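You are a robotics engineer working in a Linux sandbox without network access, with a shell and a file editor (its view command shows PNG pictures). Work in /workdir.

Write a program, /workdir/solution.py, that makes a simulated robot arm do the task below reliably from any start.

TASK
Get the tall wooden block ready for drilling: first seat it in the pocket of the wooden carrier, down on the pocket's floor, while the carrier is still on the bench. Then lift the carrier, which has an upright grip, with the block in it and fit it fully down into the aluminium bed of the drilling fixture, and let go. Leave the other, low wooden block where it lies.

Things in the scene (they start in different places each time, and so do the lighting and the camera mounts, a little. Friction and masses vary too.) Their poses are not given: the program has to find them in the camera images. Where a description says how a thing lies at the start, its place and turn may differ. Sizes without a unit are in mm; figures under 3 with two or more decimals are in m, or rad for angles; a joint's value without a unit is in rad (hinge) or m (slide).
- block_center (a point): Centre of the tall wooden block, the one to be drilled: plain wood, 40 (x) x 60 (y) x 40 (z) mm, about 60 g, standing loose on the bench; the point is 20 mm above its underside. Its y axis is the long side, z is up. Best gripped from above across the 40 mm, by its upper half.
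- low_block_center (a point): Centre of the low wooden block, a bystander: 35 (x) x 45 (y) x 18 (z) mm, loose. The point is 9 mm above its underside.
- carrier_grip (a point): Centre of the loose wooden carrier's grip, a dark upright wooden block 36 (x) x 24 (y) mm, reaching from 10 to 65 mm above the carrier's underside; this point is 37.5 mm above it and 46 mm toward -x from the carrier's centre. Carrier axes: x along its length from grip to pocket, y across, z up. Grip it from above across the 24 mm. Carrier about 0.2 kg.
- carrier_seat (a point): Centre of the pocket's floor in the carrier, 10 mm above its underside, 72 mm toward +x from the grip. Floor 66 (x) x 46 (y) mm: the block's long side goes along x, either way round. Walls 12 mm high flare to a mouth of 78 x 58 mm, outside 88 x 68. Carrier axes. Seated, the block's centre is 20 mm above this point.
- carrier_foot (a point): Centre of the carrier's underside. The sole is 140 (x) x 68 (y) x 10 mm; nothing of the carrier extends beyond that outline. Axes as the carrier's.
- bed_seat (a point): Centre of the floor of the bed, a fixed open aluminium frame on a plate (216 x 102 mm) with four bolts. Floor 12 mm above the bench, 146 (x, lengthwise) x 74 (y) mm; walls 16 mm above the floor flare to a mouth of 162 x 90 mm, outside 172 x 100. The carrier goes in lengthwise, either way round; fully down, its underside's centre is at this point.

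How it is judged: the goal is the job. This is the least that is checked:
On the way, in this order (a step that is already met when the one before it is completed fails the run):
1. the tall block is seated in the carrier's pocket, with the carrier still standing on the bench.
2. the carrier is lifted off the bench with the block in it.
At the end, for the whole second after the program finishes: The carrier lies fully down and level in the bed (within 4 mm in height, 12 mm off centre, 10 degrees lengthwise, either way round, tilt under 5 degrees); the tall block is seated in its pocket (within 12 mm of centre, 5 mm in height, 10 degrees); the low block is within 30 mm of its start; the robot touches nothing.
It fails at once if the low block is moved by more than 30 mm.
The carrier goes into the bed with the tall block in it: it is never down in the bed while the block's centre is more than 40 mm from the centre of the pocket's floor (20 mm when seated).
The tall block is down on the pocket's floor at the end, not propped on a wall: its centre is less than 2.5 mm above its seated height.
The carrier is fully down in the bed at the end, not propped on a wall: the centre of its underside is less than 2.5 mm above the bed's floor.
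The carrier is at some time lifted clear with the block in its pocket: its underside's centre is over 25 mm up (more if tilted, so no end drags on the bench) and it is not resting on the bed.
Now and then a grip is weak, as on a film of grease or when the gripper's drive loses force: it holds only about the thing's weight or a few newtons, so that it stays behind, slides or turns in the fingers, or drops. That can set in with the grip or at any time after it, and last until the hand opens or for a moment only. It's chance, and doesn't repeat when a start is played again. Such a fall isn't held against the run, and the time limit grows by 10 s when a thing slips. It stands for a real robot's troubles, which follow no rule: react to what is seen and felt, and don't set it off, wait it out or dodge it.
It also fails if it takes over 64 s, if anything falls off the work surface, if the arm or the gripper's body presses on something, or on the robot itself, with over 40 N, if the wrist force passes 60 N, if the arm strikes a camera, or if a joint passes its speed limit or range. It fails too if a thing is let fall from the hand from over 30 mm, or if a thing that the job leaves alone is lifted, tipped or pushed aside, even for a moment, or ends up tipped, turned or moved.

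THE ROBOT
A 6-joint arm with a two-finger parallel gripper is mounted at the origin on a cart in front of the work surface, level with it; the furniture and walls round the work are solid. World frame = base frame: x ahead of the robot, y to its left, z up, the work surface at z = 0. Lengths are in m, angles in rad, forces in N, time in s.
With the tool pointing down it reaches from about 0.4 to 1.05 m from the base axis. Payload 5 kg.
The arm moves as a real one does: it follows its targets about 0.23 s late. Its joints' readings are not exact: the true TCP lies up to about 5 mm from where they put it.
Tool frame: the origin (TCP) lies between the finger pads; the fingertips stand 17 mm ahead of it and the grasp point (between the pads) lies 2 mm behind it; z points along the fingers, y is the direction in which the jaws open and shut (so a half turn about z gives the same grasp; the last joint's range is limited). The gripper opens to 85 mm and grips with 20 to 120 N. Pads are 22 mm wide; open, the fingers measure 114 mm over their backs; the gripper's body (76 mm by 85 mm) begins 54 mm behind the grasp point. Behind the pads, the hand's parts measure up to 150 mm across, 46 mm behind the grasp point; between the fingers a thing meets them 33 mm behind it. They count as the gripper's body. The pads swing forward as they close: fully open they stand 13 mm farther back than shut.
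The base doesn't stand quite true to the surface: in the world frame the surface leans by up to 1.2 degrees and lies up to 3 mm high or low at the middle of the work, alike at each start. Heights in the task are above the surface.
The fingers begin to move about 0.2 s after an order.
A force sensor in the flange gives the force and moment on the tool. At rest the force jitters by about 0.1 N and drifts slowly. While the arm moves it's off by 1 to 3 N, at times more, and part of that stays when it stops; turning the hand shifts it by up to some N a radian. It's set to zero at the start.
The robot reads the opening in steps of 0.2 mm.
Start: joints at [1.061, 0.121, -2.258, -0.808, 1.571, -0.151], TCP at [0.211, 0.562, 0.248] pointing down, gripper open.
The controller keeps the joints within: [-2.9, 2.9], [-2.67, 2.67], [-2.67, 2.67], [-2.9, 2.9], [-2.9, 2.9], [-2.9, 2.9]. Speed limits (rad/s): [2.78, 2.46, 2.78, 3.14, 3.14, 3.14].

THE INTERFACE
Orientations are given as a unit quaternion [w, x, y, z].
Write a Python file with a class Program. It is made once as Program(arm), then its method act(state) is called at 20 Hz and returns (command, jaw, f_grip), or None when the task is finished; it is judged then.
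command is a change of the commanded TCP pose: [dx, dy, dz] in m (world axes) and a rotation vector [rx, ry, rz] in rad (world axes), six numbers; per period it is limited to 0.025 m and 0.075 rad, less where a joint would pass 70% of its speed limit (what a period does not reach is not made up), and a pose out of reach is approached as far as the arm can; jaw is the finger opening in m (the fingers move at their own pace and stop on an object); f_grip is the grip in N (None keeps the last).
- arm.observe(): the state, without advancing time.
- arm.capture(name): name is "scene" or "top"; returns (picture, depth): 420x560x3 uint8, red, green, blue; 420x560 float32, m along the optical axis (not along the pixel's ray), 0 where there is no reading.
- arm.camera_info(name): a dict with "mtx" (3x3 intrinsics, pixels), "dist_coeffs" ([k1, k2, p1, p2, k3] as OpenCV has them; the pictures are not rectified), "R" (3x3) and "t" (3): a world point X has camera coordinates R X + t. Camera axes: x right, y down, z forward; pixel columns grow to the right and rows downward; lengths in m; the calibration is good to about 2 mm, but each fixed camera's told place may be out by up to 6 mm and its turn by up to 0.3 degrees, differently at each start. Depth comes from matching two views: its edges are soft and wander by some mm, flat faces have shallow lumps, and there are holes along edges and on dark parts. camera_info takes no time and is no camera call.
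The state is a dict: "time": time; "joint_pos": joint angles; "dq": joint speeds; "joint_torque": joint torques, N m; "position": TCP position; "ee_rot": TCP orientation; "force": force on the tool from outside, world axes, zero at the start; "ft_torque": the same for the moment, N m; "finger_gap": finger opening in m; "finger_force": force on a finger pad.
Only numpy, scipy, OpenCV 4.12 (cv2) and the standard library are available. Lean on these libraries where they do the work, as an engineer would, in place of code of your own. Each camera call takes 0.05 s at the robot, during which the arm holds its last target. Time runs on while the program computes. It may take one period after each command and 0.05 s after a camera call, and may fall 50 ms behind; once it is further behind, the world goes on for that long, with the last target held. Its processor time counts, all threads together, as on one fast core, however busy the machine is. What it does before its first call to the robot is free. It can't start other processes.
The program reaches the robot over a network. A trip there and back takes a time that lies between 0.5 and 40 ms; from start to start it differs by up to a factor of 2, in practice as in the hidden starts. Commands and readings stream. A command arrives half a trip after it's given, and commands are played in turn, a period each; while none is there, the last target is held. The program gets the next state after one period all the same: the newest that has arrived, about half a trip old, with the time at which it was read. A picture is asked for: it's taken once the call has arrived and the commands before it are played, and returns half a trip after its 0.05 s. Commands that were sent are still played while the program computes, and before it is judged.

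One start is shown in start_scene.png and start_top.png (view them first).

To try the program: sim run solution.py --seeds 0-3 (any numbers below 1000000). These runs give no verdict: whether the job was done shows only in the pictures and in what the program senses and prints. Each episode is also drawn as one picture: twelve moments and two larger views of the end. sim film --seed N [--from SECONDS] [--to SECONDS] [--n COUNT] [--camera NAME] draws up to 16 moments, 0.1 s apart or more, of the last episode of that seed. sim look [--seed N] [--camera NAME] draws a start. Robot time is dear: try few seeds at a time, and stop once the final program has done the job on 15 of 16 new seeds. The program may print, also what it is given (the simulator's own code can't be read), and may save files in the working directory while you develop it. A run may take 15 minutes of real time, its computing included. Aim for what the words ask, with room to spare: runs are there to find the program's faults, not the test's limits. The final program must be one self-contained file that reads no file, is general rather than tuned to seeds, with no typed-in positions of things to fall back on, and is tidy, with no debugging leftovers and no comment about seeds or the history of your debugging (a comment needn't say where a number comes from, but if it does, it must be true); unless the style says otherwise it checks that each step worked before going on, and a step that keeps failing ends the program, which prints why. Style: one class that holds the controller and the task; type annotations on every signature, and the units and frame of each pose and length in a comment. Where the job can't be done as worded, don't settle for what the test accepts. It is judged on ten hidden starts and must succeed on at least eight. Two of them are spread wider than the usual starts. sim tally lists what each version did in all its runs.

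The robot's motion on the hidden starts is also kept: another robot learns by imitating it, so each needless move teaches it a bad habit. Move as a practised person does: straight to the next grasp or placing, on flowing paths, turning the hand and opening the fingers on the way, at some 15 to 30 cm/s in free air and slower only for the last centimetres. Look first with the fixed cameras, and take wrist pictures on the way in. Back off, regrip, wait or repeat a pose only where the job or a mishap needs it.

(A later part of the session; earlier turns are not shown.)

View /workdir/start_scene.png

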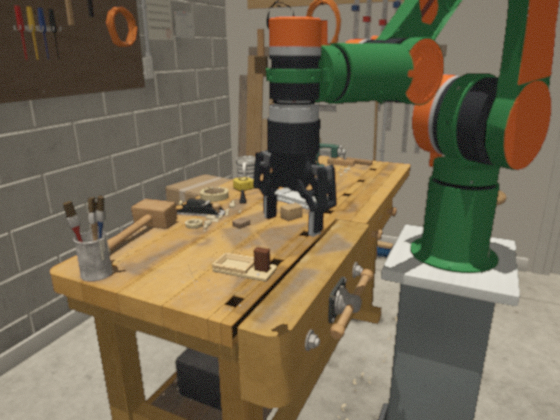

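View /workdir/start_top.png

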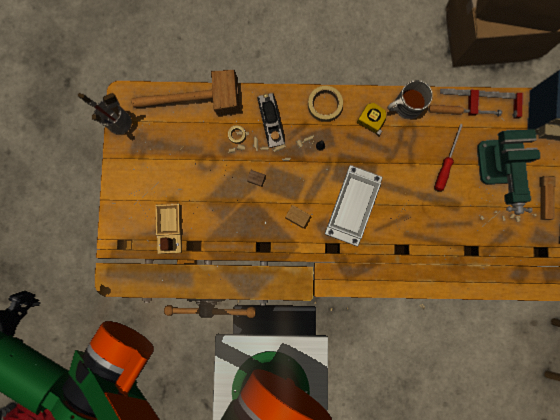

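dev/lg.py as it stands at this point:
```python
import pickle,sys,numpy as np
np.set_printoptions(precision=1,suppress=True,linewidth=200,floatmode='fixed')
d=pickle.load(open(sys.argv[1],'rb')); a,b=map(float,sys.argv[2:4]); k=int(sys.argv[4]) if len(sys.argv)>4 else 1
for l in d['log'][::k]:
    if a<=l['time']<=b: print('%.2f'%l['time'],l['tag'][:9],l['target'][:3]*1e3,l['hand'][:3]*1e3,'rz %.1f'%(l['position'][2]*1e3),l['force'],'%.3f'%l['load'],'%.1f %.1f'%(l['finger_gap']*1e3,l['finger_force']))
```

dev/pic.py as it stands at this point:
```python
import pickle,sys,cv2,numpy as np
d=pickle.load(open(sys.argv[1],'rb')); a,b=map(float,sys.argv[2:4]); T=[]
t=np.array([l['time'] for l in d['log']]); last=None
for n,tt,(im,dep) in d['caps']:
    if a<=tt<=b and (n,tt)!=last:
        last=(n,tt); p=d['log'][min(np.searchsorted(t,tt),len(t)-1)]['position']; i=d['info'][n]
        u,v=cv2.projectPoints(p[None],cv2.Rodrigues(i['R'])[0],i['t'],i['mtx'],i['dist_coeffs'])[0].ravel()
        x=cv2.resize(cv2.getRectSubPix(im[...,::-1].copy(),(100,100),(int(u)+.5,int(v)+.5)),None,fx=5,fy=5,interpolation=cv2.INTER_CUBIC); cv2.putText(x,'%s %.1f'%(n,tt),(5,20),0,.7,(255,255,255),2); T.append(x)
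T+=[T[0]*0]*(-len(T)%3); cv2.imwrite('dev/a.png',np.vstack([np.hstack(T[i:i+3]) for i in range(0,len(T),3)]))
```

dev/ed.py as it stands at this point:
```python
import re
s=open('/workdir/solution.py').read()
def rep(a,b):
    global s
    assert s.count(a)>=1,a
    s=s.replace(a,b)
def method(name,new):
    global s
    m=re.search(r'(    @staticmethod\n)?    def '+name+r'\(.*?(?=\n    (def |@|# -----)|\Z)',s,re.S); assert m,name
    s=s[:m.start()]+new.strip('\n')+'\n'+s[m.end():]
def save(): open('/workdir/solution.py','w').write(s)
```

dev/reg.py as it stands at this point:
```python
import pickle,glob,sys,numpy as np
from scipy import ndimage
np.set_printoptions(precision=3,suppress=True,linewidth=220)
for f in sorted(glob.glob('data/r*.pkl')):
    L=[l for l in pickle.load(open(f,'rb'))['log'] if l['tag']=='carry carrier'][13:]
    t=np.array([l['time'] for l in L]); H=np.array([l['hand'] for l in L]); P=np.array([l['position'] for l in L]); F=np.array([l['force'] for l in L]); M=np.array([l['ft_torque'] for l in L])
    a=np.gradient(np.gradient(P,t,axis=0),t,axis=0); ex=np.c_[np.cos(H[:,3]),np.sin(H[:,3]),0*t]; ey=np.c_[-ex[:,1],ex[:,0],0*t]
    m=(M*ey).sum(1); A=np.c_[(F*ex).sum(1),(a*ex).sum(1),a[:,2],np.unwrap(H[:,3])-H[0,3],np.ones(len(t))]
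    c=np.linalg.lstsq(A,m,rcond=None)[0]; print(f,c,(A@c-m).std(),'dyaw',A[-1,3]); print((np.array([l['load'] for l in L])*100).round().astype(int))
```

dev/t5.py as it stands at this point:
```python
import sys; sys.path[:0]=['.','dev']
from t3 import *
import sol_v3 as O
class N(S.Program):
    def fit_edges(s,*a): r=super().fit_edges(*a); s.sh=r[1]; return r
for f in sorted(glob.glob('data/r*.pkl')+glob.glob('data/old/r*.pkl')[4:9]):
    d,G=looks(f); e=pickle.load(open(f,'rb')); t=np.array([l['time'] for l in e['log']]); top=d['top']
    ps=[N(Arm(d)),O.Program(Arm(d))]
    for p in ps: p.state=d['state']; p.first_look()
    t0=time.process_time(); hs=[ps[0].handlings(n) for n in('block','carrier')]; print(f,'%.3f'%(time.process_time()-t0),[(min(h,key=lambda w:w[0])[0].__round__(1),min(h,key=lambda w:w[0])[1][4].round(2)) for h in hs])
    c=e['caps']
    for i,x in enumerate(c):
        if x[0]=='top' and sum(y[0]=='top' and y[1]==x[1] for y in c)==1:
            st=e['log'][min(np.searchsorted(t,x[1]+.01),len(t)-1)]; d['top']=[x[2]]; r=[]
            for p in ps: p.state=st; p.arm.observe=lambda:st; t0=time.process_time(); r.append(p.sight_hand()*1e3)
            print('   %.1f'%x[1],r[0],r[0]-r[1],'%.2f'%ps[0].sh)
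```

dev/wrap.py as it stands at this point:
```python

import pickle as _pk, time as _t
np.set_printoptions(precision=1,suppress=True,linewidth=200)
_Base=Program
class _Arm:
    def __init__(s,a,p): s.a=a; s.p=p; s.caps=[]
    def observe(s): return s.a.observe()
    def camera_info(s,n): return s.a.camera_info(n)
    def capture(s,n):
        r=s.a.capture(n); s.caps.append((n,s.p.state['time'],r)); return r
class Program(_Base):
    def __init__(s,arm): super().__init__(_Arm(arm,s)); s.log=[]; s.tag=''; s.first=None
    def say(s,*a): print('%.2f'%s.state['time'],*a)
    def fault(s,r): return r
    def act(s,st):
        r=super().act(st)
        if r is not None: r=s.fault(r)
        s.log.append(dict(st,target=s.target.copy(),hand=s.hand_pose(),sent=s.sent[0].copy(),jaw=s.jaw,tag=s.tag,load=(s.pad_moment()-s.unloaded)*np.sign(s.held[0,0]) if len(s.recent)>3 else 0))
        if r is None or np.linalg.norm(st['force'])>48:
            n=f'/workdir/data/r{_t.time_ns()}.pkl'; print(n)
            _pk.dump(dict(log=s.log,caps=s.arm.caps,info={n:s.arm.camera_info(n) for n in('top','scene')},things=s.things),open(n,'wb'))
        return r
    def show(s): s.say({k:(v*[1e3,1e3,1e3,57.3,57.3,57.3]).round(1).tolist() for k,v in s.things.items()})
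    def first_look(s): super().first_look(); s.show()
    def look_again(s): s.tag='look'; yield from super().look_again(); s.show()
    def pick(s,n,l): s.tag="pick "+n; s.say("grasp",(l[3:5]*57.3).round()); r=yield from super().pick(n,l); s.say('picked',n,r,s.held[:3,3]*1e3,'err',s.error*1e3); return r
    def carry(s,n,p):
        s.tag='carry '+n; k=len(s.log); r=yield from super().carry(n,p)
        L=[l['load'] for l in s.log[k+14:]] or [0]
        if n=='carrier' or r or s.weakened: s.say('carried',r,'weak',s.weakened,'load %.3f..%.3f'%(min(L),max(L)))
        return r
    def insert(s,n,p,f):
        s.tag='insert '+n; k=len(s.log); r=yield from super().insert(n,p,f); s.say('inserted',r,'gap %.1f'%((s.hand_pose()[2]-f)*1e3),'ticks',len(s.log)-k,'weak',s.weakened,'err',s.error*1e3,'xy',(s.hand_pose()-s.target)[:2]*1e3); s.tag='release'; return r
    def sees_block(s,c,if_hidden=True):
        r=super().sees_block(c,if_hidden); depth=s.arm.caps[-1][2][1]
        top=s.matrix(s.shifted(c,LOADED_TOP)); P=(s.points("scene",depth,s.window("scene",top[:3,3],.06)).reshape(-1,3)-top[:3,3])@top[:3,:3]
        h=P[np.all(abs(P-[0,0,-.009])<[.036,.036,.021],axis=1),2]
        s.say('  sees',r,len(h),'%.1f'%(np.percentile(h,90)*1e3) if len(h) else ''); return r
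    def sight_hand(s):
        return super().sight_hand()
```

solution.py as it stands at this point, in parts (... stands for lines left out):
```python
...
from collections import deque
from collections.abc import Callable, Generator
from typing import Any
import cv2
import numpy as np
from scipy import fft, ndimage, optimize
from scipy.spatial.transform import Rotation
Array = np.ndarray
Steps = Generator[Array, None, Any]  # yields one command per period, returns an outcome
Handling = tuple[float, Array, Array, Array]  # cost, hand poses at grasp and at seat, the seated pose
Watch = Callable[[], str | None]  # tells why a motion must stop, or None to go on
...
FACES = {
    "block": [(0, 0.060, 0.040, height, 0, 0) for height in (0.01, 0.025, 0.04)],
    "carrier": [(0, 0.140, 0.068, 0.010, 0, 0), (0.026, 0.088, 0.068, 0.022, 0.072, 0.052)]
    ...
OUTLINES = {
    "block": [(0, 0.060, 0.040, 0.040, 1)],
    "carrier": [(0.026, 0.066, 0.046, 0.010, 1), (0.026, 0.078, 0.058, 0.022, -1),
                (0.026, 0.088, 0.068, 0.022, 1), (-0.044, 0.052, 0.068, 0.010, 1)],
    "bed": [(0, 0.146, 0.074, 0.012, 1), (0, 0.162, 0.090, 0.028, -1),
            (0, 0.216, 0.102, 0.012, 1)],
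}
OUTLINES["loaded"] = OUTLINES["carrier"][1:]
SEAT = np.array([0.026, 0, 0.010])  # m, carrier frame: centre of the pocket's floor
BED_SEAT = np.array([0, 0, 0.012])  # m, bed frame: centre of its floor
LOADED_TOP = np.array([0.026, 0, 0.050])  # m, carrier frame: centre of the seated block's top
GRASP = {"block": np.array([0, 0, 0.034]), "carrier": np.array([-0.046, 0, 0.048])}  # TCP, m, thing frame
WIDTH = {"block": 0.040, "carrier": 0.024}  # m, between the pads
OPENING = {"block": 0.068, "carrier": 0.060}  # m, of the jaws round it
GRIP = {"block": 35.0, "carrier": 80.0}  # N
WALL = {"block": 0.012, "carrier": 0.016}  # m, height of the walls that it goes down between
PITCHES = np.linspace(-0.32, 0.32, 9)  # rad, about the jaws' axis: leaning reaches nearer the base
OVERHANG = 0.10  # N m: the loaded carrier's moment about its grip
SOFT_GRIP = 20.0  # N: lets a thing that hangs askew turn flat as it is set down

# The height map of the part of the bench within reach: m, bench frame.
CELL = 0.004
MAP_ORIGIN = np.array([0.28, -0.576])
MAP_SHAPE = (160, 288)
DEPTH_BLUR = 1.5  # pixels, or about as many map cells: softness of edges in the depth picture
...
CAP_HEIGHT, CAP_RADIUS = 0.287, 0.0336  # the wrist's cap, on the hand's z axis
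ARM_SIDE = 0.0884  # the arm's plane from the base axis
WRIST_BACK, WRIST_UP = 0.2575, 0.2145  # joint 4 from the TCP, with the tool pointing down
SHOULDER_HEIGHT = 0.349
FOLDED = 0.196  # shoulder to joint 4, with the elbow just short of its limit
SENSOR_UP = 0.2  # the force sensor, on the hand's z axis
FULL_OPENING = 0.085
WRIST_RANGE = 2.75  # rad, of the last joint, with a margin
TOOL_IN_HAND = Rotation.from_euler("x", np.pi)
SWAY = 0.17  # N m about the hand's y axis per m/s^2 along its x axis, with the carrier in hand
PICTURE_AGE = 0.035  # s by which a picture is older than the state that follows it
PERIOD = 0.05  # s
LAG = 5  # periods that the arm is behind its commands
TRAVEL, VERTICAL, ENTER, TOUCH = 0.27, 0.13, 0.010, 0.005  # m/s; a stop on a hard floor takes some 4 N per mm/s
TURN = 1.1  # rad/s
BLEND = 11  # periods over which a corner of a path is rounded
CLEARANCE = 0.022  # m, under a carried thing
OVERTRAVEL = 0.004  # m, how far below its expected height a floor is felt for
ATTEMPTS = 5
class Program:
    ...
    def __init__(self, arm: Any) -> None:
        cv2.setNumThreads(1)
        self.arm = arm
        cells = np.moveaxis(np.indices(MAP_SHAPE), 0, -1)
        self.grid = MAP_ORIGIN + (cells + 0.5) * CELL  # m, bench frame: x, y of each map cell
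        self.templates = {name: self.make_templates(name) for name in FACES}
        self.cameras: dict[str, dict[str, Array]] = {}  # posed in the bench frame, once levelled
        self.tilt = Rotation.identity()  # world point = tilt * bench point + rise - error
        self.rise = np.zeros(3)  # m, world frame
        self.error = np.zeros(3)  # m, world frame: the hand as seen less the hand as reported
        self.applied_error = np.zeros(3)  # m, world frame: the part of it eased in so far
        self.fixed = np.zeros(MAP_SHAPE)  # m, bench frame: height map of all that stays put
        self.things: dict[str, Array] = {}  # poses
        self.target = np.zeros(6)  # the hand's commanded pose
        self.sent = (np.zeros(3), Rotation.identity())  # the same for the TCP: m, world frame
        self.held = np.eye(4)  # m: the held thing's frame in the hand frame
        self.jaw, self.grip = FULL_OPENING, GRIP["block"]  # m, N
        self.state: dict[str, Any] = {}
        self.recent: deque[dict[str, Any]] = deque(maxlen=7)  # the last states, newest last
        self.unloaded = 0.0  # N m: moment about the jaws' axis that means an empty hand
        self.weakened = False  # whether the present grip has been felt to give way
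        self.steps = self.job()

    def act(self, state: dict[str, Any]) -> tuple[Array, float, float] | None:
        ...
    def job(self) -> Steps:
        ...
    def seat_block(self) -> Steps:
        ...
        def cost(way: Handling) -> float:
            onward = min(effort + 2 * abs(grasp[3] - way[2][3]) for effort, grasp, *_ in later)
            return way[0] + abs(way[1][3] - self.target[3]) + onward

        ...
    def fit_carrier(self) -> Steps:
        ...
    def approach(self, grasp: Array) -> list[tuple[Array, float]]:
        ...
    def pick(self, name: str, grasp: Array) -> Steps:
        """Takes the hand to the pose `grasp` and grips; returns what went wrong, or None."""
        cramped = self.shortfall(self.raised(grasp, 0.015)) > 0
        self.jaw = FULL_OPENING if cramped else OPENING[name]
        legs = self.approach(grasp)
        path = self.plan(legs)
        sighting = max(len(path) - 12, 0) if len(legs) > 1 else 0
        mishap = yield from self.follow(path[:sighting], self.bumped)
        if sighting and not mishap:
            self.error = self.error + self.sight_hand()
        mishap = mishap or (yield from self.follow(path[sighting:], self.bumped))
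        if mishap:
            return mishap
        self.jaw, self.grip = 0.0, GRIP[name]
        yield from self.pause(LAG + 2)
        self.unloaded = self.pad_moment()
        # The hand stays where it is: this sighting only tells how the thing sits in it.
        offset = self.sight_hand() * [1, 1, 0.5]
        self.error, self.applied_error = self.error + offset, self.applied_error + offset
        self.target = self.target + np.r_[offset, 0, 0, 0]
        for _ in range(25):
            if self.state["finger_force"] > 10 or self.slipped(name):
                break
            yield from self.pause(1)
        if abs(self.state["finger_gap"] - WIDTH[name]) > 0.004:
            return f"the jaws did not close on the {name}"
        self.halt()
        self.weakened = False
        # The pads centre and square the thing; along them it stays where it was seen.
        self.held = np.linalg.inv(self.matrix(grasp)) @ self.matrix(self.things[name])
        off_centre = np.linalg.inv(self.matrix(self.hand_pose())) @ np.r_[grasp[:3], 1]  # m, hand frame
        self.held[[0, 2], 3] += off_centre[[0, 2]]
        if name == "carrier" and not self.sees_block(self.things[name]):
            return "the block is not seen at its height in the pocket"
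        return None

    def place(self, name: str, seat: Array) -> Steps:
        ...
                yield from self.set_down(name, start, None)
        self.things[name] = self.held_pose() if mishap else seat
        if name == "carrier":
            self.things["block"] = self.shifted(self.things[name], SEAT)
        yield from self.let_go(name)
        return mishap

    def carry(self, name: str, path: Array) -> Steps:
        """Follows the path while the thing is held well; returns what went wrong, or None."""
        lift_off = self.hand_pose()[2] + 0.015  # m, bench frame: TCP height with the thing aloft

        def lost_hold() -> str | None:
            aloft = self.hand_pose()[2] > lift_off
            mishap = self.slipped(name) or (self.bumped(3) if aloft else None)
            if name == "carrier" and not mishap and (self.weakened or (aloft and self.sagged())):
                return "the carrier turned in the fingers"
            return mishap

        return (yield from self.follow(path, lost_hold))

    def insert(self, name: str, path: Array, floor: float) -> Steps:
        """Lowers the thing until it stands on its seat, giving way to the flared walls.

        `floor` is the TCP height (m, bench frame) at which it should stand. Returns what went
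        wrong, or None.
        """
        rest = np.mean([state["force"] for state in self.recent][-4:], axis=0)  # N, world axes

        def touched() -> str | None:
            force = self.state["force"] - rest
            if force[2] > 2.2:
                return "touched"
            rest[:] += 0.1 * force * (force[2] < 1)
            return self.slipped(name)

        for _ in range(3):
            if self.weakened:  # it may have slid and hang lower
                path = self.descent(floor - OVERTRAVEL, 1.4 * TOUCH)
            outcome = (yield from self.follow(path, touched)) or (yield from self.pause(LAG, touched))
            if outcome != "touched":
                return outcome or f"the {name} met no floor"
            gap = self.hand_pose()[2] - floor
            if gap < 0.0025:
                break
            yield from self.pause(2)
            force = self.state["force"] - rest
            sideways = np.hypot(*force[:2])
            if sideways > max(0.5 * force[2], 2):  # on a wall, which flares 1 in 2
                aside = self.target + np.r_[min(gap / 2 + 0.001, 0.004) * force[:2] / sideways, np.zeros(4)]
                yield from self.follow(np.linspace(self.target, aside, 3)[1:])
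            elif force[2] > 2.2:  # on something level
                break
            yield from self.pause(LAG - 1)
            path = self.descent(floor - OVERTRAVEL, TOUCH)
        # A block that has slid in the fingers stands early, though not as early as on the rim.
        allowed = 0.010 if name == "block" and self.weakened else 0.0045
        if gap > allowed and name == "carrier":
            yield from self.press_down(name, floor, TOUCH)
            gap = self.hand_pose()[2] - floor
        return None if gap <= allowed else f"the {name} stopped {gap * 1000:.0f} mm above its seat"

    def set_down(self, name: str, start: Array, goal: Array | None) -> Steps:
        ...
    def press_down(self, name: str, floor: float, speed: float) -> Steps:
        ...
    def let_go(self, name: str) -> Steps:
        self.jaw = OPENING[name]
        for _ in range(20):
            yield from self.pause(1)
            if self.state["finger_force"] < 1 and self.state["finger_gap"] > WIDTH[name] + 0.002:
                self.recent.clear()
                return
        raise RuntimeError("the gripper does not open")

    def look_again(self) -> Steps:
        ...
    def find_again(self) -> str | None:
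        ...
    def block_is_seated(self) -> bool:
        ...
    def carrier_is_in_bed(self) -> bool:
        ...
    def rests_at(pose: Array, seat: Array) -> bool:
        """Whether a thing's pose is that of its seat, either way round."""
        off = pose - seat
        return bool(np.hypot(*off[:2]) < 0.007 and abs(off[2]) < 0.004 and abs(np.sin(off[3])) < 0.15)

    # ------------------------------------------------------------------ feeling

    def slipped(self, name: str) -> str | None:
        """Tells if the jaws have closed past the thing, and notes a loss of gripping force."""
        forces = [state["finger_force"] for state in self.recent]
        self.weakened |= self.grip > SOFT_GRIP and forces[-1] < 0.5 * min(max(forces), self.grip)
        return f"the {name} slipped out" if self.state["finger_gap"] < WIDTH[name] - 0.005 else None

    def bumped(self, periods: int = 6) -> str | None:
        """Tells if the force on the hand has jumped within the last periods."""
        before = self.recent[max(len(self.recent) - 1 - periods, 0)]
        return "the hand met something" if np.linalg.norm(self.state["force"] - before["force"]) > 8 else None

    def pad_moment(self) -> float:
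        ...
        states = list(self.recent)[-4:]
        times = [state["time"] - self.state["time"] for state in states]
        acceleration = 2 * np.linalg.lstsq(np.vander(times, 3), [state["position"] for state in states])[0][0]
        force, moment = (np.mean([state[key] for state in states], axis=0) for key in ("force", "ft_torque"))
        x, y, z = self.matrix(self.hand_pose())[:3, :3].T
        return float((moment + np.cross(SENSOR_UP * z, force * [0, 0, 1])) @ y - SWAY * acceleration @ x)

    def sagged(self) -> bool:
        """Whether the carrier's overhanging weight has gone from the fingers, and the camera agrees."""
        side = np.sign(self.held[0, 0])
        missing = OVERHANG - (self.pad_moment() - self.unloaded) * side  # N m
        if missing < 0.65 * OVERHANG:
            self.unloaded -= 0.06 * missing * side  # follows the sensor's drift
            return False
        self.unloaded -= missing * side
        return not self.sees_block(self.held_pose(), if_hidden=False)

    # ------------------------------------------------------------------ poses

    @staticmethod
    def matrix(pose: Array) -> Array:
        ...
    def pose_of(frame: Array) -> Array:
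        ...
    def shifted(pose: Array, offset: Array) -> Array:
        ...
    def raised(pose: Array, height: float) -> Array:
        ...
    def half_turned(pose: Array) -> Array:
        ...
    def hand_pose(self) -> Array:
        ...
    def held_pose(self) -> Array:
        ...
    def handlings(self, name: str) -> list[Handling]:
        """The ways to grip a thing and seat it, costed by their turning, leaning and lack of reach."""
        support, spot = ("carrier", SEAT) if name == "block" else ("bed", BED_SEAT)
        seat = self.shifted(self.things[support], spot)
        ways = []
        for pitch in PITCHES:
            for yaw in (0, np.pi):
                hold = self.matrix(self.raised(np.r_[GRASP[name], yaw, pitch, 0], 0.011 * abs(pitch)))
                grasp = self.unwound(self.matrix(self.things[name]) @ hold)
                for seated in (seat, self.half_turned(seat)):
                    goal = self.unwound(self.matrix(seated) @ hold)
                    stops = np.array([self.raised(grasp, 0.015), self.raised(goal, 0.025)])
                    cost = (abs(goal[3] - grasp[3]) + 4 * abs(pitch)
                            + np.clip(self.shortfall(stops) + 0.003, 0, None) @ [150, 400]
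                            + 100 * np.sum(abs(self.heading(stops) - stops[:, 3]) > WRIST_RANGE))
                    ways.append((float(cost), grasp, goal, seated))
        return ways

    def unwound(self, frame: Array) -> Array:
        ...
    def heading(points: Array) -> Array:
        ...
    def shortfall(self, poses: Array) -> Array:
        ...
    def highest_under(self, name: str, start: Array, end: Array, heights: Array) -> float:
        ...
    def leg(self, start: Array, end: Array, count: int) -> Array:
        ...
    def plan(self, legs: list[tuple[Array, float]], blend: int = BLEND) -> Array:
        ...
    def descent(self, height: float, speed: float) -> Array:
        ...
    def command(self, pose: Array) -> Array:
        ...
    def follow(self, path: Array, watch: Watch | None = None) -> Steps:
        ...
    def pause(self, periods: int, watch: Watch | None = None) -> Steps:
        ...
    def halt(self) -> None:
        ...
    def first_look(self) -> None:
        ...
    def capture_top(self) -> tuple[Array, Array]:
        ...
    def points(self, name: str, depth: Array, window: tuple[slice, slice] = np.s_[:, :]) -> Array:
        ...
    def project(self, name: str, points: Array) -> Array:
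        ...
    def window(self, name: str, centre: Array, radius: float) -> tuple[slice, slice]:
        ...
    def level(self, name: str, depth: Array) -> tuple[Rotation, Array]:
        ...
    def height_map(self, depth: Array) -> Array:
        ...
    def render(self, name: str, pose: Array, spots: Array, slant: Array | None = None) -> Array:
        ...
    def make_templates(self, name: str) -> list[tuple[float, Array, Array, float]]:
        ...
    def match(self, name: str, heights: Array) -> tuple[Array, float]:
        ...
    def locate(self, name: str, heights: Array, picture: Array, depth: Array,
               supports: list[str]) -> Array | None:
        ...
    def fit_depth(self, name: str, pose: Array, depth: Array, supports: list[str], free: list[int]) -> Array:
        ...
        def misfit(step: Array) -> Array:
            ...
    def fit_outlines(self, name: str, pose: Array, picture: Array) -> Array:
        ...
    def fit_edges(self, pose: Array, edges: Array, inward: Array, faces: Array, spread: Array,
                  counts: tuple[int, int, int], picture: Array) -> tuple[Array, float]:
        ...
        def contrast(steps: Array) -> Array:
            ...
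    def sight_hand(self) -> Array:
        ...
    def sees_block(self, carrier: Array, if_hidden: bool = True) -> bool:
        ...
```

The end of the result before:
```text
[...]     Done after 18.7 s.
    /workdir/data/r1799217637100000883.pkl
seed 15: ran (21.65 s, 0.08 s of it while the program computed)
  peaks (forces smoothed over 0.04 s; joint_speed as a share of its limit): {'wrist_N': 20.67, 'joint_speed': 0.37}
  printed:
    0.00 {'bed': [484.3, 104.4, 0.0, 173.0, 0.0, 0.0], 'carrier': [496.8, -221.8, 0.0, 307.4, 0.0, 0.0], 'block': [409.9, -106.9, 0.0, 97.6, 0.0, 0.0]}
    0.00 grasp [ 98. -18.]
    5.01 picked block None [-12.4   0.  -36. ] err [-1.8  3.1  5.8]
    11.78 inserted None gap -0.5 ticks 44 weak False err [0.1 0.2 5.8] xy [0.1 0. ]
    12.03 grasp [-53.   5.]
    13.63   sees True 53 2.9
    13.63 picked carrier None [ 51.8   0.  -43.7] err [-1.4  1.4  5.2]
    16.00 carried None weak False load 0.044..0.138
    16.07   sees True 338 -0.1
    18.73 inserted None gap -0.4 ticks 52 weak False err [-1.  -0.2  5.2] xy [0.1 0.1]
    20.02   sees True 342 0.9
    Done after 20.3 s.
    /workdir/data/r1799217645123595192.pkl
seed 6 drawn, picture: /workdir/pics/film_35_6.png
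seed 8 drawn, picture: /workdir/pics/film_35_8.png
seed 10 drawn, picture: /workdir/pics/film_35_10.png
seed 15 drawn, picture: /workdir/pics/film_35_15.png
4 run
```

```bash
cd /workdir; python3 dev/lg.py data/r1799217645504856655.pkl 10.6 12.2; python3 dev/lg.py data/r1799217645123595192.pkl 5 12 5; python3 dev/pic.py data/r1799217644923152699.pkl 10 20
```

View /workdir/dev/a.png

View /workdir/pics/film_35_15.png

```text
10.63 pick carr [ 553.5 -270.3   48.0] [ 552.3 -270.0   48.6] rz 56.1 [ 1.6 -5.9  0.4] 0.069 56.4 0.0
10.68 pick carr [ 553.5 -270.3   48.0] [ 552.8 -270.2   48.9] rz 56.4 [ 1.3 -5.9  0.1] 0.075 49.3 0.0
10.73 pick carr [ 554.3 -270.7   49.1] [ 554.2 -270.8   50.1] rz 56.6 [ 1.3 -6.0  0.4] 0.000 41.7 0.0
10.85 pick carr [ 554.3 -270.7   49.1] [ 554.3 -270.8   49.9] rz 56.4 [ -0.4 -10.7   3.4] -0.000 24.3 3.6
10.90 carry car [ 554.3 -270.7   50.6] [ 554.7 -271.0   50.3] rz 56.7 [ 1.0 -5.3  2.7] -0.059 22.8 77.9
11.02 carry car [ 554.3 -270.7   51.0] [ 554.8 -271.0   50.2] rz 56.7 [-3.2 -5.3 13.5] -0.278 22.8 79.5
11.07 carry car [ 554.3 -270.7   51.8] [ 554.8 -271.0   50.2] rz 56.6 [ 0.8 -6.0  4.8] -0.297 22.8 79.1
11.12 carry car [ 554.3 -270.7   51.8] [ 554.8 -270.9   50.1] rz 56.6 [ 2.3 -5.4  1.4] -0.255 23.5 34.1
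11.17 carry car [ 554.3 -270.7   51.8] [ 554.7 -270.8   50.0] rz 56.4 [ 2.7 -6.6  1.8] -0.136 23.7 18.4
11.22 carry car [ 554.3 -270.7   51.8] [ 554.5 -270.7   50.0] rz 56.4 [ 2.1 -5.6 -0.7] 0.099 23.8 16.9
11.27 carry car [ 554.3 -270.7   51.8] [ 554.6 -270.7   50.3] rz 56.8 [ 1.7 -6.2 -1.4] 0.118 23.8 16.6
11.32 carry car [ 554.3 -270.7   51.8] [ 554.8 -270.9   50.9] rz 57.4 [ 1.5 -5.7 -1.6] 0.079 23.8 16.2
11.37 carry car [ 554.3 -270.7   51.8] [ 555.0 -271.0   51.7] rz 58.1 [ 1.6 -6.1 -1.7] 0.019 23.8 15.8
11.42 carry car [ 554.3 -270.7   51.8] [ 555.2 -271.2   52.2] rz 58.7 [ 2.0 -6.2 -2.2] 0.018 23.7 21.8
11.47 carry car [ 554.3 -270.7   51.8] [ 555.2 -271.2   52.5] rz 58.9 [ 1.9 -6.0 -1.8] 0.041 23.7 21.8
11.52 carry car [ 554.3 -270.7   51.8] [ 555.0 -271.0   52.5] rz 58.9 [ 2.2 -6.0 -2.1] 0.077 23.7 21.8
11.57 carry car [ 554.3 -270.7   51.8] [ 554.8 -270.9   52.3] rz 58.8 [ 2.0 -6.5 -2.6] 0.121 23.7 21.8
11.62 carry car [ 554.3 -270.7   51.7] [ 554.6 -270.8   52.2] rz 58.6 [ 2.2 -6.2 -2.7] 0.134 23.7 21.8
11.67 carry car [ 554.3 -270.7   51.3] [ 554.5 -270.7   52.1] rz 58.5 [ 2.5 -6.4 -2.1] 0.143 23.7 21.8
11.72 carry car [ 554.3 -270.7   50.8] [ 554.5 -270.7   52.1] rz 58.5 [ 2.3 -6.1 -2.3] 0.145 23.7 21.8
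11.77 carry car [ 554.3 -270.7   50.4] [ 554.5 -270.7   52.1] rz 58.5 [ 2.6 -6.0 -2.4] 0.142 23.7 21.8
11.82 carry car [ 554.3 -270.7   50.3] [ 554.5 -270.7   52.1] rz 58.5 [ 2.2 -6.5 -2.9] 0.138 23.7 21.8
11.87 carry car [ 554.3 -270.7   50.3] [ 554.5 -270.7   52.0] rz 58.5 [ 2.4 -6.4 -2.5] 0.134 23.7 21.8
11.92 carry car [ 554.3 -270.7   50.3] [ 554.5 -270.7   52.0] rz 58.4 [ 1.3 -7.5  4.2] 0.087 23.7 22.6
11.97 carry car [ 554.3 -270.7   50.3] [ 554.6 -270.7   51.9] rz 58.4 [-1.3 -6.4  8.6] -0.062 23.7 23.3
12.02 carry car [ 554.3 -270.7   50.3] [ 554.6 -270.8   51.9] rz 58.3 [-3.8 -6.0 18.5] -0.340 23.7 24.6
12.07 carry car [ 554.3 -270.7   50.3] [ 554.7 -270.8   51.8] rz 58.3 [-4.9 -6.5 22.0] -0.645 23.7 25.2
12.12 look [ 554.3 -270.7   50.4] [ 554.6 -270.7   51.5] rz 58.0 [ 1.3 -6.2 -0.1] 0.000 27.2 0.0
12.17 look [ 554.3 -270.7   50.7] [ 554.4 -270.6   51.2] rz 57.6 [ 2.3 -6.2  0.2] 0.000 34.5 0.0
5.21 carry blo [ 408.9 -106.4   43.8] [ 409.4 -106.6   38.1] rz 42.0 [-0.4 -0.5  6.5] 0.082 39.2 34.4
5.46 carry blo [ 408.9 -106.4   69.3] [ 408.9 -106.2   43.3] rz 47.2 [-2.3 -0.1  0.4] -0.005 39.2 35.1
5.71 carry blo [ 409.0 -106.4  100.2] [ 411.4 -107.1   67.2] rz 71.0 [-2.0 -0.5  1.4] -0.003 39.2 35.1
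5.96 carry blo [ 415.2 -111.4  122.2] [ 413.7 -108.4   98.6] rz 102.5 [-1.4  0.6  0.2] -0.012 39.2 35.1
6.21 carry blo [ 433.7 -126.9  125.1] [ 419.0 -112.6  123.6] rz 127.5 [-1.3  1.2  1.6] 0.100 39.2 35.2
6.46 carry blo [ 451.8 -143.7  125.1] [ 433.5 -125.6  128.1] rz 132.2 [-0.9 -0.3  0.7] 0.054 39.2 35.2
6.71 carry blo [ 467.4 -160.0  125.1] [ 450.2 -141.5  126.8] rz 131.1 [ 0.2 -0.4  1.4] 0.041 39.2 35.2
6.96 carry blo [ 480.7 -175.7  125.1] [ 466.1 -157.7  126.8] rz 131.3 [-0.5  0.6  1.1] 0.027 39.2 35.2
7.21 carry blo [ 491.5 -190.5  125.1] [ 479.5 -173.3  126.5] rz 131.3 [ 0.5 -1.5  1.3] 0.036 39.2 35.2
7.46 carry blo [ 500.1 -204.3  125.1] [ 490.2 -188.7  126.1] rz 131.1 [ 1.0 -2.1  1.3] 0.037 39.2 35.2
7.71 carry blo [ 506.4 -217.1  125.1] [ 498.9 -202.5  125.9] rz 131.0 [ 0.6 -3.0  0.8] 0.068 39.2 35.2
7.96 carry blo [ 510.5 -228.6  125.1] [ 505.4 -215.2  125.8] rz 131.1 [-0.0 -2.6 -0.4] 0.094 39.2 35.2
8.21 carry blo [ 512.5 -238.6  124.4] [ 509.8 -226.9  126.1] rz 131.5 [ 0.6 -3.3  1.9] 0.154 39.2 35.2
8.46 carry blo [ 512.9 -242.7  114.6] [ 512.3 -236.5  125.0] rz 130.5 [ 0.0 -4.0  1.3] 0.119 39.2 35.2
8.71 carry blo [ 512.9 -242.8   97.8] [ 514.1 -241.7  119.2] rz 124.8 [-0.3 -3.5  1.0] 0.186 39.2 35.2
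8.96 carry blo [ 512.9 -242.8   80.7] [ 512.7 -242.4   99.0] rz 104.6 [-0.1 -4.4  1.0] 0.152 39.2 35.1
9.21 carry blo [ 512.9 -242.8   67.9] [ 512.7 -242.7   82.2] rz 87.8 [ 0.1 -5.1  1.3] 0.163 39.2 35.1
9.46 carry blo [ 512.9 -242.8   64.1] [ 512.7 -242.7   69.4] rz 75.0 [-0.9 -4.2  1.1] 0.130 39.2 35.1
9.78 insert bl [ 512.9 -242.8   61.6] [ 514.8 -245.3   65.7] rz 71.3 [-0.6 -4.3  1.2] 0.147 39.2 35.1
10.03 insert bl [ 512.9 -242.8   59.1] [ 513.6 -243.3   62.5] rz 68.1 [ 0.1 -3.8  1.6] 0.158 39.2 35.2
10.28 insert bl [ 512.9 -242.8   56.6] [ 512.2 -242.3   59.1] rz 64.7 [-0.1 -3.5  1.8] 0.158 39.2 35.1
10.53 insert bl [ 512.9 -242.8   54.1] [ 512.9 -242.8   57.0] rz 62.6 [-0.4 -4.0  1.3] 0.159 39.2 35.1
10.78 insert bl [ 512.9 -242.8   51.6] [ 512.8 -242.7   54.4] rz 60.1 [-0.4 -4.2  0.6] 0.138 39.2 35.1
11.03 insert bl [ 512.9 -242.8   49.6] [ 512.9 -242.7   52.0] rz 57.6 [-1.0 -4.0  0.9] 0.141 39.2 35.1
11.28 insert bl [ 512.9 -242.8   48.4] [ 512.9 -242.7   50.0] rz 55.6 [-0.0 -4.6  1.5] 0.166 39.2 35.1
11.53 insert bl [ 512.9 -242.8   47.2] [ 512.9 -242.7   48.8] rz 54.4 [-0.1 -5.2  1.1] 0.193 39.2 35.1
11.78 release [ 512.9 -242.8   47.9] [ 513.0 -242.8   47.6] rz 53.2 [-0.1 -5.9  5.8] 0.179 39.2 35.6
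```

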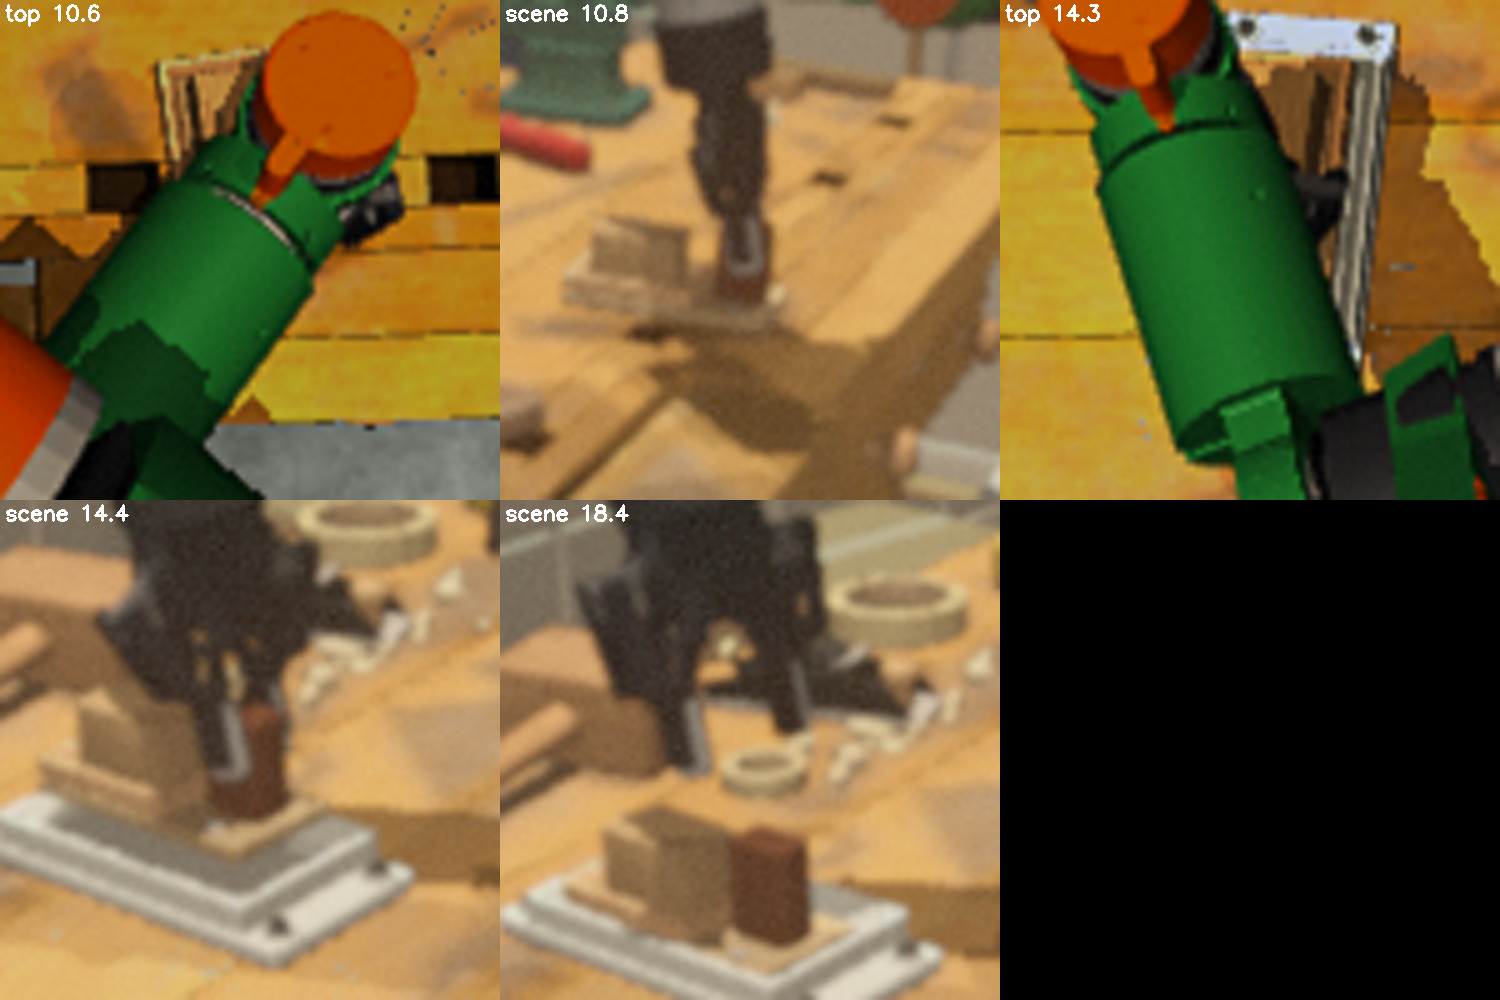

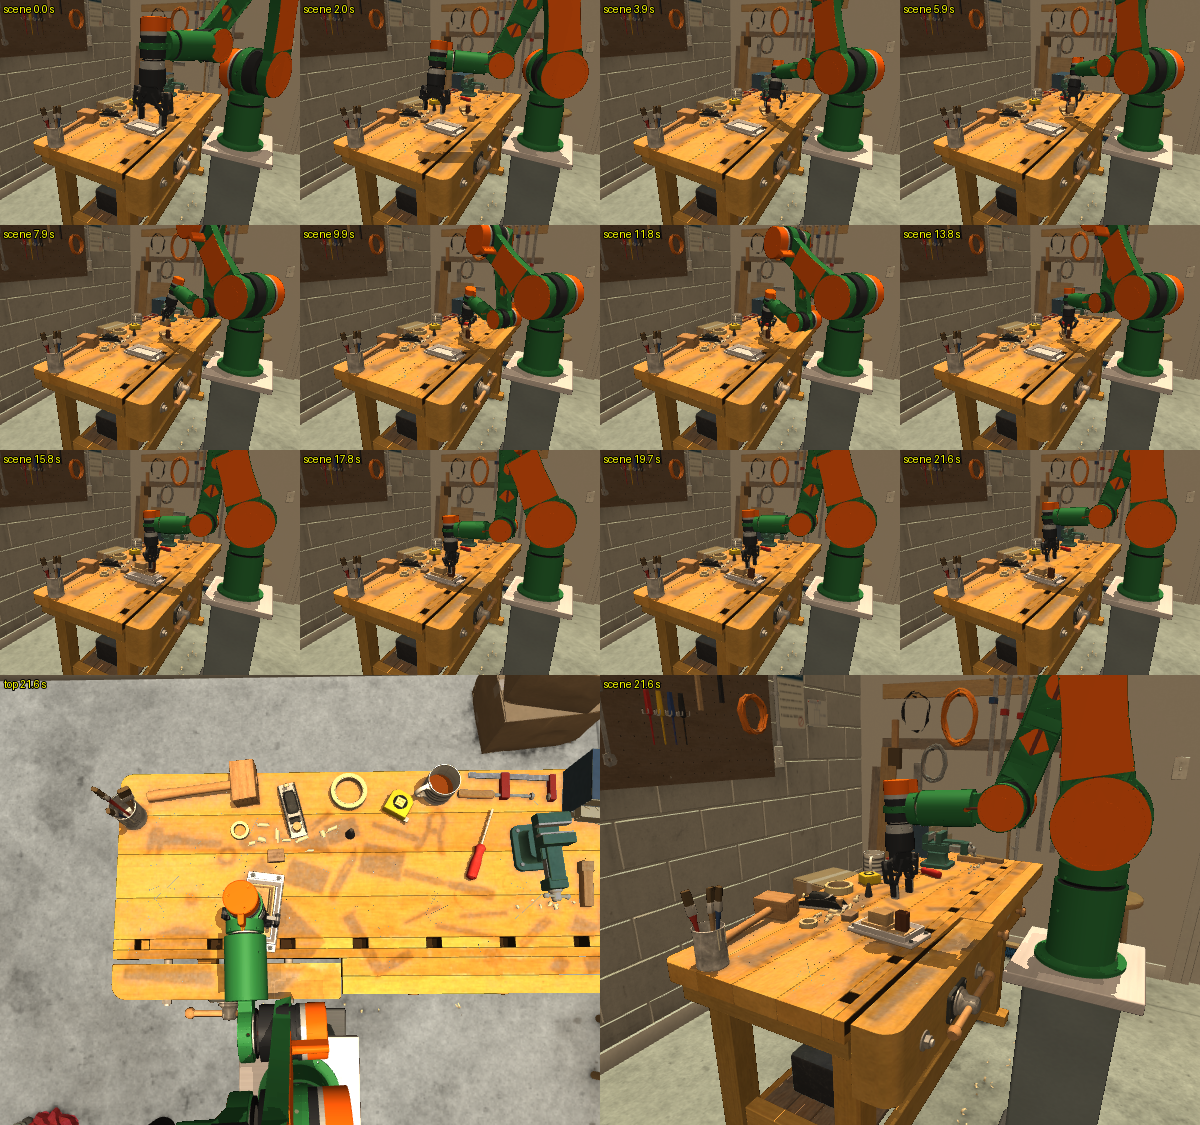

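```bash
cd /workdir; python3 - <<'E'
import pickle,glob,numpy as np
for tag in('carry block','carry carrier'):
  o=[]
  for f in sorted(glob.glob('data/r*.pkl')+glob.glob('data/old/r*.pkl')):
    L=pickle.load(open(f,'rb'))['log']; m=0; k=0
    for i,l in enumerate(L):
        k=k+1 if l['tag']==tag else 0
        if k==1: z=l['hand'][2]
        if k>4 and l['hand'][2]>z+.015: m=max(m,np.ptp([x['finger_force'] for x in L[i-2:i+1]]))
    o.append(round(float(m),1))
  print(tag,o)
import sys; sys.path.insert(0,'dev')
import ed
from ed import *
rep('self.weakened = False  # whether the present grip has been felt to give way','self.slid = False  # whether the held thing may have slid down in the fingers')
rep('        self.weakened = False\n','        self.slid = False\n')
rep('''        for _ in range(25):
            if self.state["finger_force"] > 10 or self.slipped(name):
                break
''','''        for _ in range(20):
            if not self.weak() or self.recent[-2]["finger_force"] > 0.5 or self.slipped(name):
                break
''')
method('carry','''
    def carry(self, name: str, path: Array) -> Steps:
        """Follows the path while the thing is held well; returns what went wrong, or None."""
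        lift_off = self.hand_pose()[2] + 0.015  # m, bench frame: TCP height with the thing aloft
        allowance = 0.0  # m, added to the height for a thing that has slid
        for pose in path:
            allowance = min(allowance + 0.002 * self.slid, 0.014)
            yield self.command(self.raised(pose, allowance))
            aloft = self.hand_pose()[2] > lift_off
            jolted = aloft and np.ptp([state["finger_force"] for state in self.recent][-2:]) > 1
            self.slid |= jolted or self.weak()
            mishap = self.slipped(name) or (self.bumped(3) if aloft else None)
            if not mishap and name == "carrier":
                # Its weight overhangs the grip, so it turns as soon as the grip gives.
                if self.weak():
                    mishap = "the grip on the carrier is weak"
                elif aloft and (self.sagged() or jolted) and not self.sees_block(self.held_pose(), if_hidden=jolted):
                    mishap = "the carrier turned in the fingers"
            if mishap:
                self.halt()
                return mishap
        return None
''')
method('slipped','''
    def slipped(self, name: str) -> str | None:
        return f"the {name} slipped out" if self.state["finger_gap"] < WIDTH[name] - 0.005 else None

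    def weak(self) -> bool:
        return self.state["finger_force"] < self.grip / 2
''')
method('sagged','''
    def sagged(self) -> bool:
        """Whether the moment of the carrier's overhanging weight has suddenly gone from the fingers."""
        side = np.sign(self.held[0, 0])
        missing = OVERHANG - (self.pad_moment() - self.unloaded) * side  # N m
        gone = missing > 0.65 * OVERHANG
        self.unloaded -= missing * side * (1 if gone else 0.06)  # follows the sensor's drift
        return gone
''')
rep('''            if self.weakened:  # it may have slid and hang lower
                path = self.descent(floor - OVERTRAVEL, 1.4 * TOUCH)
''','')
rep('''        for _ in range(3):
            outcome''','''        if self.slid:
            path = self.descent(floor - OVERTRAVEL, 0.8 * ENTER)
        for _ in range(3):
            outcome''')
rep('''            rest[:] += 0.1 * force * (force[2] < 1)
''','''            rest[:] += 0.1 * force * (force[2] < 1)
            self.slid |= self.weak()
''')
rep('''        # A block that has slid in the fingers stands early, though not as early as on the rim.
        allowed = 0.010 if name == "block" and self.weakened else 0.0045
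        if gap > allowed and name == "carrier":
''','''        if gap > 0.0045 and name == "carrier":
''')
rep('''        return None if gap <= allowed''','''        # A thing that has slid in the fingers stands early, though not as early as on the rim.
        allowed = WALL[name] - 0.003 if self.slid else 0.0045
        return None if gap <= allowed''')
rep('way[0] + abs(way[1][3] - self.target[3]) + onward','way[0] + 0.5 * abs(way[1][3] - self.target[3]) + onward')
rep('''+ np.clip(self.shortfall(stops) + 0.003, 0, None) @ [150, 400]
''','''+ np.sum((np.clip(self.shortfall(stops) + 0.003, 0, None) / [LEEWAY[name], 0.004]) ** 2)
''')
rep('GRIP = {"block"','LEEWAY = {"block": 0.014, "carrier": 0.007}  # m, by which a grasp may be off centre\nGRIP = {"block"')
save()
w=open('dev/wrap.py').read().replace('s.weakened','s.slid'); open('dev/wrap.py','w').write(w)
E
cat > dev/faults.py <<'E'

_Log=Program
class Program(_Log):
    done=False; left=0
    def fault(s,r):
        kind=FAULT
        h=s.hand_pose(); c=s.things.get('carrier'); b=s.things.get('bed')
        if not s.done and c is not None:
            seat=s.shifted(c,SEAT); hp=s.held_pose()
            db=np.hypot(*(hp-b)[:2]); ds=np.hypot(*(hp-seat)[:2])
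            go={'block_mid':s.tag=='carry block' and ds<.16,'block_rim':s.tag=='carry block' and ds<.07,
                'car_mid':s.tag=='carry carrier' and db<.38,'car_bed':s.tag=='carry carrier' and db<.085}[kind]
            if go: s.done=True; s.left=LEN; s.say('FAULT',kind)
        if s.left>0 and s.jaw==0:
            s.left-=1; return r[0],WIDTH[s.tag.split()[-1]]+GAP,r[2]
        return r
E
mv data/r*.pkl data/old
t(){ (cat solution.py dev/wrap.py; echo "FAULT='$1';LEN=$2;GAP=$3"; cat dev/faults.py) > dev/f_$1.py; sim run dev/f_$1.py --seeds $4; }
t block_mid 5 .006 16; t block_rim 5 .006 17; t car_mid 6 .006 18; t car_bed 6 .006 19
```

```text
carry block [0.0, 0.0, 7.0, 0.0, 0.0, 0.0, 52.0, 0.0, 0.0, 0.0, 0.0, 0.0, 0.0, 0.0, 0.0, 0.0, 0.0, 0.0, 0.0, 0.0, 0.0, 0.0, 0.0, 0.0]
carry carrier [0.1, 0.1, 0.2, 0.1, 0.3, 0.1, 0.1, 0.1, 0.0, 0.2, 0.1, 0.1, 0.1, 3.3, 0.1, 0.1, 0.1, 0.1, 0.2, 0.1, 0.0, 0.1, 0.1, 0.1]
seed 16: ran (26.17 s, 0.21 s of it while the program computed)
  peaks (forces smoothed over 0.04 s; joint_speed as a share of its limit): {'wrist_N': 23.65, 'joint_speed': 0.38}
  printed:
    0.00 {'bed': [582.8, -190.1, 0.0, 16.3, 0.0, 0.0], 'carrier': [556.5, 233.0, 0.0, 177.2, 0.0, 0.0], 'block': [552.0, 83.9, 0.0, 26.8, 0.0, 0.0]}
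    0.00 grasp [27.  0.]
    4.35 picked block None [ -2.    0.  -34.3] err [-2.  -5.6  2.6]
    4.35 FAULT block_mid
    6.10 carried None weak True load -0.026..0.073
    8.87 inserted the block stopped 12 mm above its seat gap 11.6 ticks 54 weak True err [-2.9 -5.6  2.6] xy [0.6 0.3]
    9.1 s: the block stopped 12 mm above its seat; looking again.
    11.62 {'bed': [582.8, -190.1, 0.0, 16.3, 0.0, 0.0], 'carrier': [557.2, 233.0, 0.0, 177.4, 0.0, 0.0], 'block': [534.1, 231.8, 12.6, -2.7, 0.0, 0.0]}
    11.62 grasp [-3.  0.]
    15.38   sees True 436 0.7
    15.38 picked carrier None [-47.2   0.  -48.5] err [-2.  -6.1  1.9]
    18.20 carried None weak False load 0.089..0.141
    18.27   sees True 230 5.6
    21.93 inserted the carrier stopped 7 mm above its seat gap 6.9 ticks 72 weak False err [-4.  -5.2  1.9] xy [ 0.6 -0.2]
    22.2 s: the carrier stopped 7 mm above its seat; looking again.
    24.62 {'bed': [582.8, -190.1, 0.0, 16.3, 0.0, 0.0], 'carrier': [584.4, -189.5, 12.0, 196.4, 0.0, 0.0], 'block': [561.8, -197.0, 22.0, 15.0, 0.0, 0.0]}
    Done after 24.6 s.
    /workdir/data/r1799217738563059325.pkl
seed 16 drawn, picture: /workdir/pics/film_36_16.png
1 run
seed 17: ran (23.42 s, 0.17 s of it while the program computed)
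  peaks (forces smoothed over 0.04 s; joint_speed as a share of its limit): {'wrist_N': 18.83, 'joint_speed': 0.27}
  printed:
    0.00 {'bed': [415.0, 279.5, 0.0, 4.9, 0.0, 0.0], 'carrier': [549.6, -332.6, 0.0, 36.5, 0.0, 0.0], 'block': [548.8, 101.4, 0.0, 92.6, 0.0, 0.0]}
    0.00 grasp [93.  0.]
    4.36 picked block None [ -0.5  -0.  -34.7] err [-5.1  0.9  3.3]
    6.56 FAULT block_rim
    7.11 carried None weak True load 0.024..0.090
    7.22 inserted the block slipped out gap 24.3 ticks 1 weak True err [-7.1  2.   3.3] xy [-2.5  3.2]
    7.8 s: the block slipped out; looking again.
    10.32 {'bed': [415.0, 279.5, 0.0, 4.9, 0.0, 0.0], 'carrier': [549.8, -332.7, 0.0, 36.9, 0.0, 0.0], 'block': [570.6, -320.5, 11.0, 37.5, 0.0, 0.0]}
    10.32 grasp [37.  0.]
    14.18   sees True 174 -2.4
    14.18 picked carrier None [ 46.3   0.  -48.2] err [-7.5  2.2  3.5]
    17.89 carried None weak False load 0.094..0.146
    17.96   sees True 460 -2.3
    20.48 inserted None gap 0.2 ticks 49 weak False err [-3.9  0.2  3.5] xy [0.  0.2]
    21.77   sees True 485 -2.1
    Done after 22.1 s.
    /workdir/data/r1799217764657430669.pkl
seed 17 drawn, picture: /workdir/pics/film_37_17.png
1 run
seed 18: ran (65.33 s, 0.43 s of it while the program computed)
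  peaks (forces smoothed over 0.04 s; joint_speed as a share of its limit): {'wrist_N': 18.81, 'joint_speed': 0.34}
  printed:
    0.00 {'bed': [596.6, -265.6, 0.0, 3.6, 0.0, 0.0], 'carrier': [656.6, 173.2, 0.0, 212.7, 0.0, 0.0], 'block': [441.0, 133.7, 0.0, 97.4, 0.0, 0.0]}
    0.00 grasp [97.  0.]
    4.07 picked block None [  0.    0.  -33.9] err [ 2.9  3.9 -9.3]
    6.27 carried None weak True load -0.037..0.033
    10.63 inserted None gap 5.5 ticks 86 weak True err [ 3.3  2.3 -9.3] xy [0.1 0. ]
    10.88 grasp [33.  0.]
    12.50   sees True 322 -1.2
    12.50 picked carrier None [-47.    0.  -48.7] err [ 4.2  2.8 -9.2]
    13.77 FAULT car_mid
    14.02 carried the grip on the carrier is weak weak True load 0.054..0.107
    15.0 s: the grip on the carrier is weak; looking again.
    17.22 {'bed': [596.6, -265.6, 0.0, 3.6, 0.0, 0.0], 'carrier': [630.4, 8.6, 11.1, 195.8, 1.0, -18.8], 'block': [607.4, -15.7, 17.0, 15.9, 0.0, 0.0]}
    17.22 grasp [16.  0.]
    20.76 picked block None [ -1.2  -0.  -34.9] err [ 3.2  2.3 -9.9]
    25.18 inserted the block stopped 5 mm above its seat gap 4.7 ticks 55 weak False err [ 1.7  3.9 -9.9] xy [-0.3  0.1]
    25.4 s: the block stopped 5 mm above its seat; looking again.
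    27.93 {'bed': [596.6, -265.6, 0.0, 3.6, 0.0, 0.0], 'carrier': [630.5, 4.6, 11.0, 196.7, 1.1, -15.7], 'block': [607.4, -17.9, 17.9, 16.8, 0.0, 0.0]}
    27.93 grasp [17.  0.]
    31.43 picked block None [ -1.1   0.  -34.8] err [ 3.   2.4 -9.9]
    35.69 inserted the block stopped 5 mm above its seat gap 4.2 ticks 54 weak False err [ 2.   4.  -9.9] xy [-0.3  0.1]
    35.9 s: the block stopped 5 mm above its seat; looking again.
    38.44 {'bed': [596.6, -265.6, 0.0, 3.6, 0.0, 0.0], 'carrier': [629.6, 2.6, 11.2, 196.8, 1.9, -15.3], 'block': [606.5, -20.3, 18.0, 17.4, 0.0, 0.0]}
    38.44 grasp [17.  0.]
    41.94 picked block None [ -0.7   0.  -35.5] err [ 2.9  2.4 -9.7]
    44.76 inserted the block stopped 7 mm above its seat gap 6.3 ticks 25 weak False err [ 2.   3.9 -9.7] xy [ 0.2 -0.1]
    45.0 s: the block stopped 7 mm above its seat; looking again.
    47.46 {'bed': [596.6, -265.6, 0.0, 3.6, 0.0, 0.0], 'carrier': [630.8, 1.0, 10.4, 197.7, 1.2, -14.6], 'block': [610.4, -20.7, 17.4, 14.9, 0.0, 0.0]}
    47.46 grasp [15.  0.]
    50.94 picked block None [ -1.6   0.  -34.3] err [ 3.4  2.4 -9.9]
    55.06 inserted None gap 3.8 ticks 51 weak False err [ 1.5  3.8 -9.9] xy [-0.1  0.1]
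    55.31 grasp [18. -1.]
    56.92   sees True 193 -1.4
    56.92 picked carrier None [-47.2  -0.  -48.7] err [  3.1   3.  -10.1]
    59.14 carried None weak False load 0.085..0.135
    59.21   sees True 125 -8.6
    62.33 inserted None gap 4.1 ticks 61 weak False err [  2.2   1.5 -10.1] xy [ 0.3 -0.2]
    63.62   sees True 174 -3.4
    Done after 63.9 s.
    /workdir/data/r1799217844929733164.pkl
seed 18 drawn, picture: /workdir/pics/film_38_18.png
1 run
seed 19: ran (18.53 s, 0.14 s of it while the program computed)
  peaks (forces smoothed over 0.04 s; joint_speed as a share of its limit): {'wrist_N': 20.2, 'joint_speed': 0.23}
  printed:
    0.00 {'bed': [420.8, -121.0, 0.0, 1.9, 0.0, 0.0], 'carrier': [580.7, 363.3, 0.0, 317.6, 0.0, 0.0], 'block': [463.4, 67.2, 0.0, 72.1, 0.0, 0.0]}
    0.00 grasp [72.  0.]
    4.25 picked block None [  0.8   0.  -34.8] err [ 2.8  4.7 -0.9]
    9.07 inserted None gap -1.4 ticks 48 weak False err [ 1.9  3.6 -0.9] xy [0.  0.2]
    9.32 grasp [138.   0.]
    10.88   sees True 77 5.3
    10.88 picked carrier None [-44.1   0.  -48.3] err [ 2.8  2.7 -0.7]
    13.59 FAULT car_bed
    13.84 carried the grip on the carrier is weak weak True load 0.077..0.108
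    15.0 s: the grip on the carrier is weak; looking again.
    16.99 {'bed': [420.8, -121.0, 0.0, 1.9, 0.0, 0.0], 'carrier': [418.4, -121.1, 12.0, 180.6, 0.0, 0.0], 'block': [389.8, -122.8, 24.2, 0.8, 0.0, 0.0]}
    Done after 17.0 s.
    /workdir/data/r1799217869333393279.pkl
seed 19 drawn, picture: /workdir/pics/film_39_19.png
1 run
```

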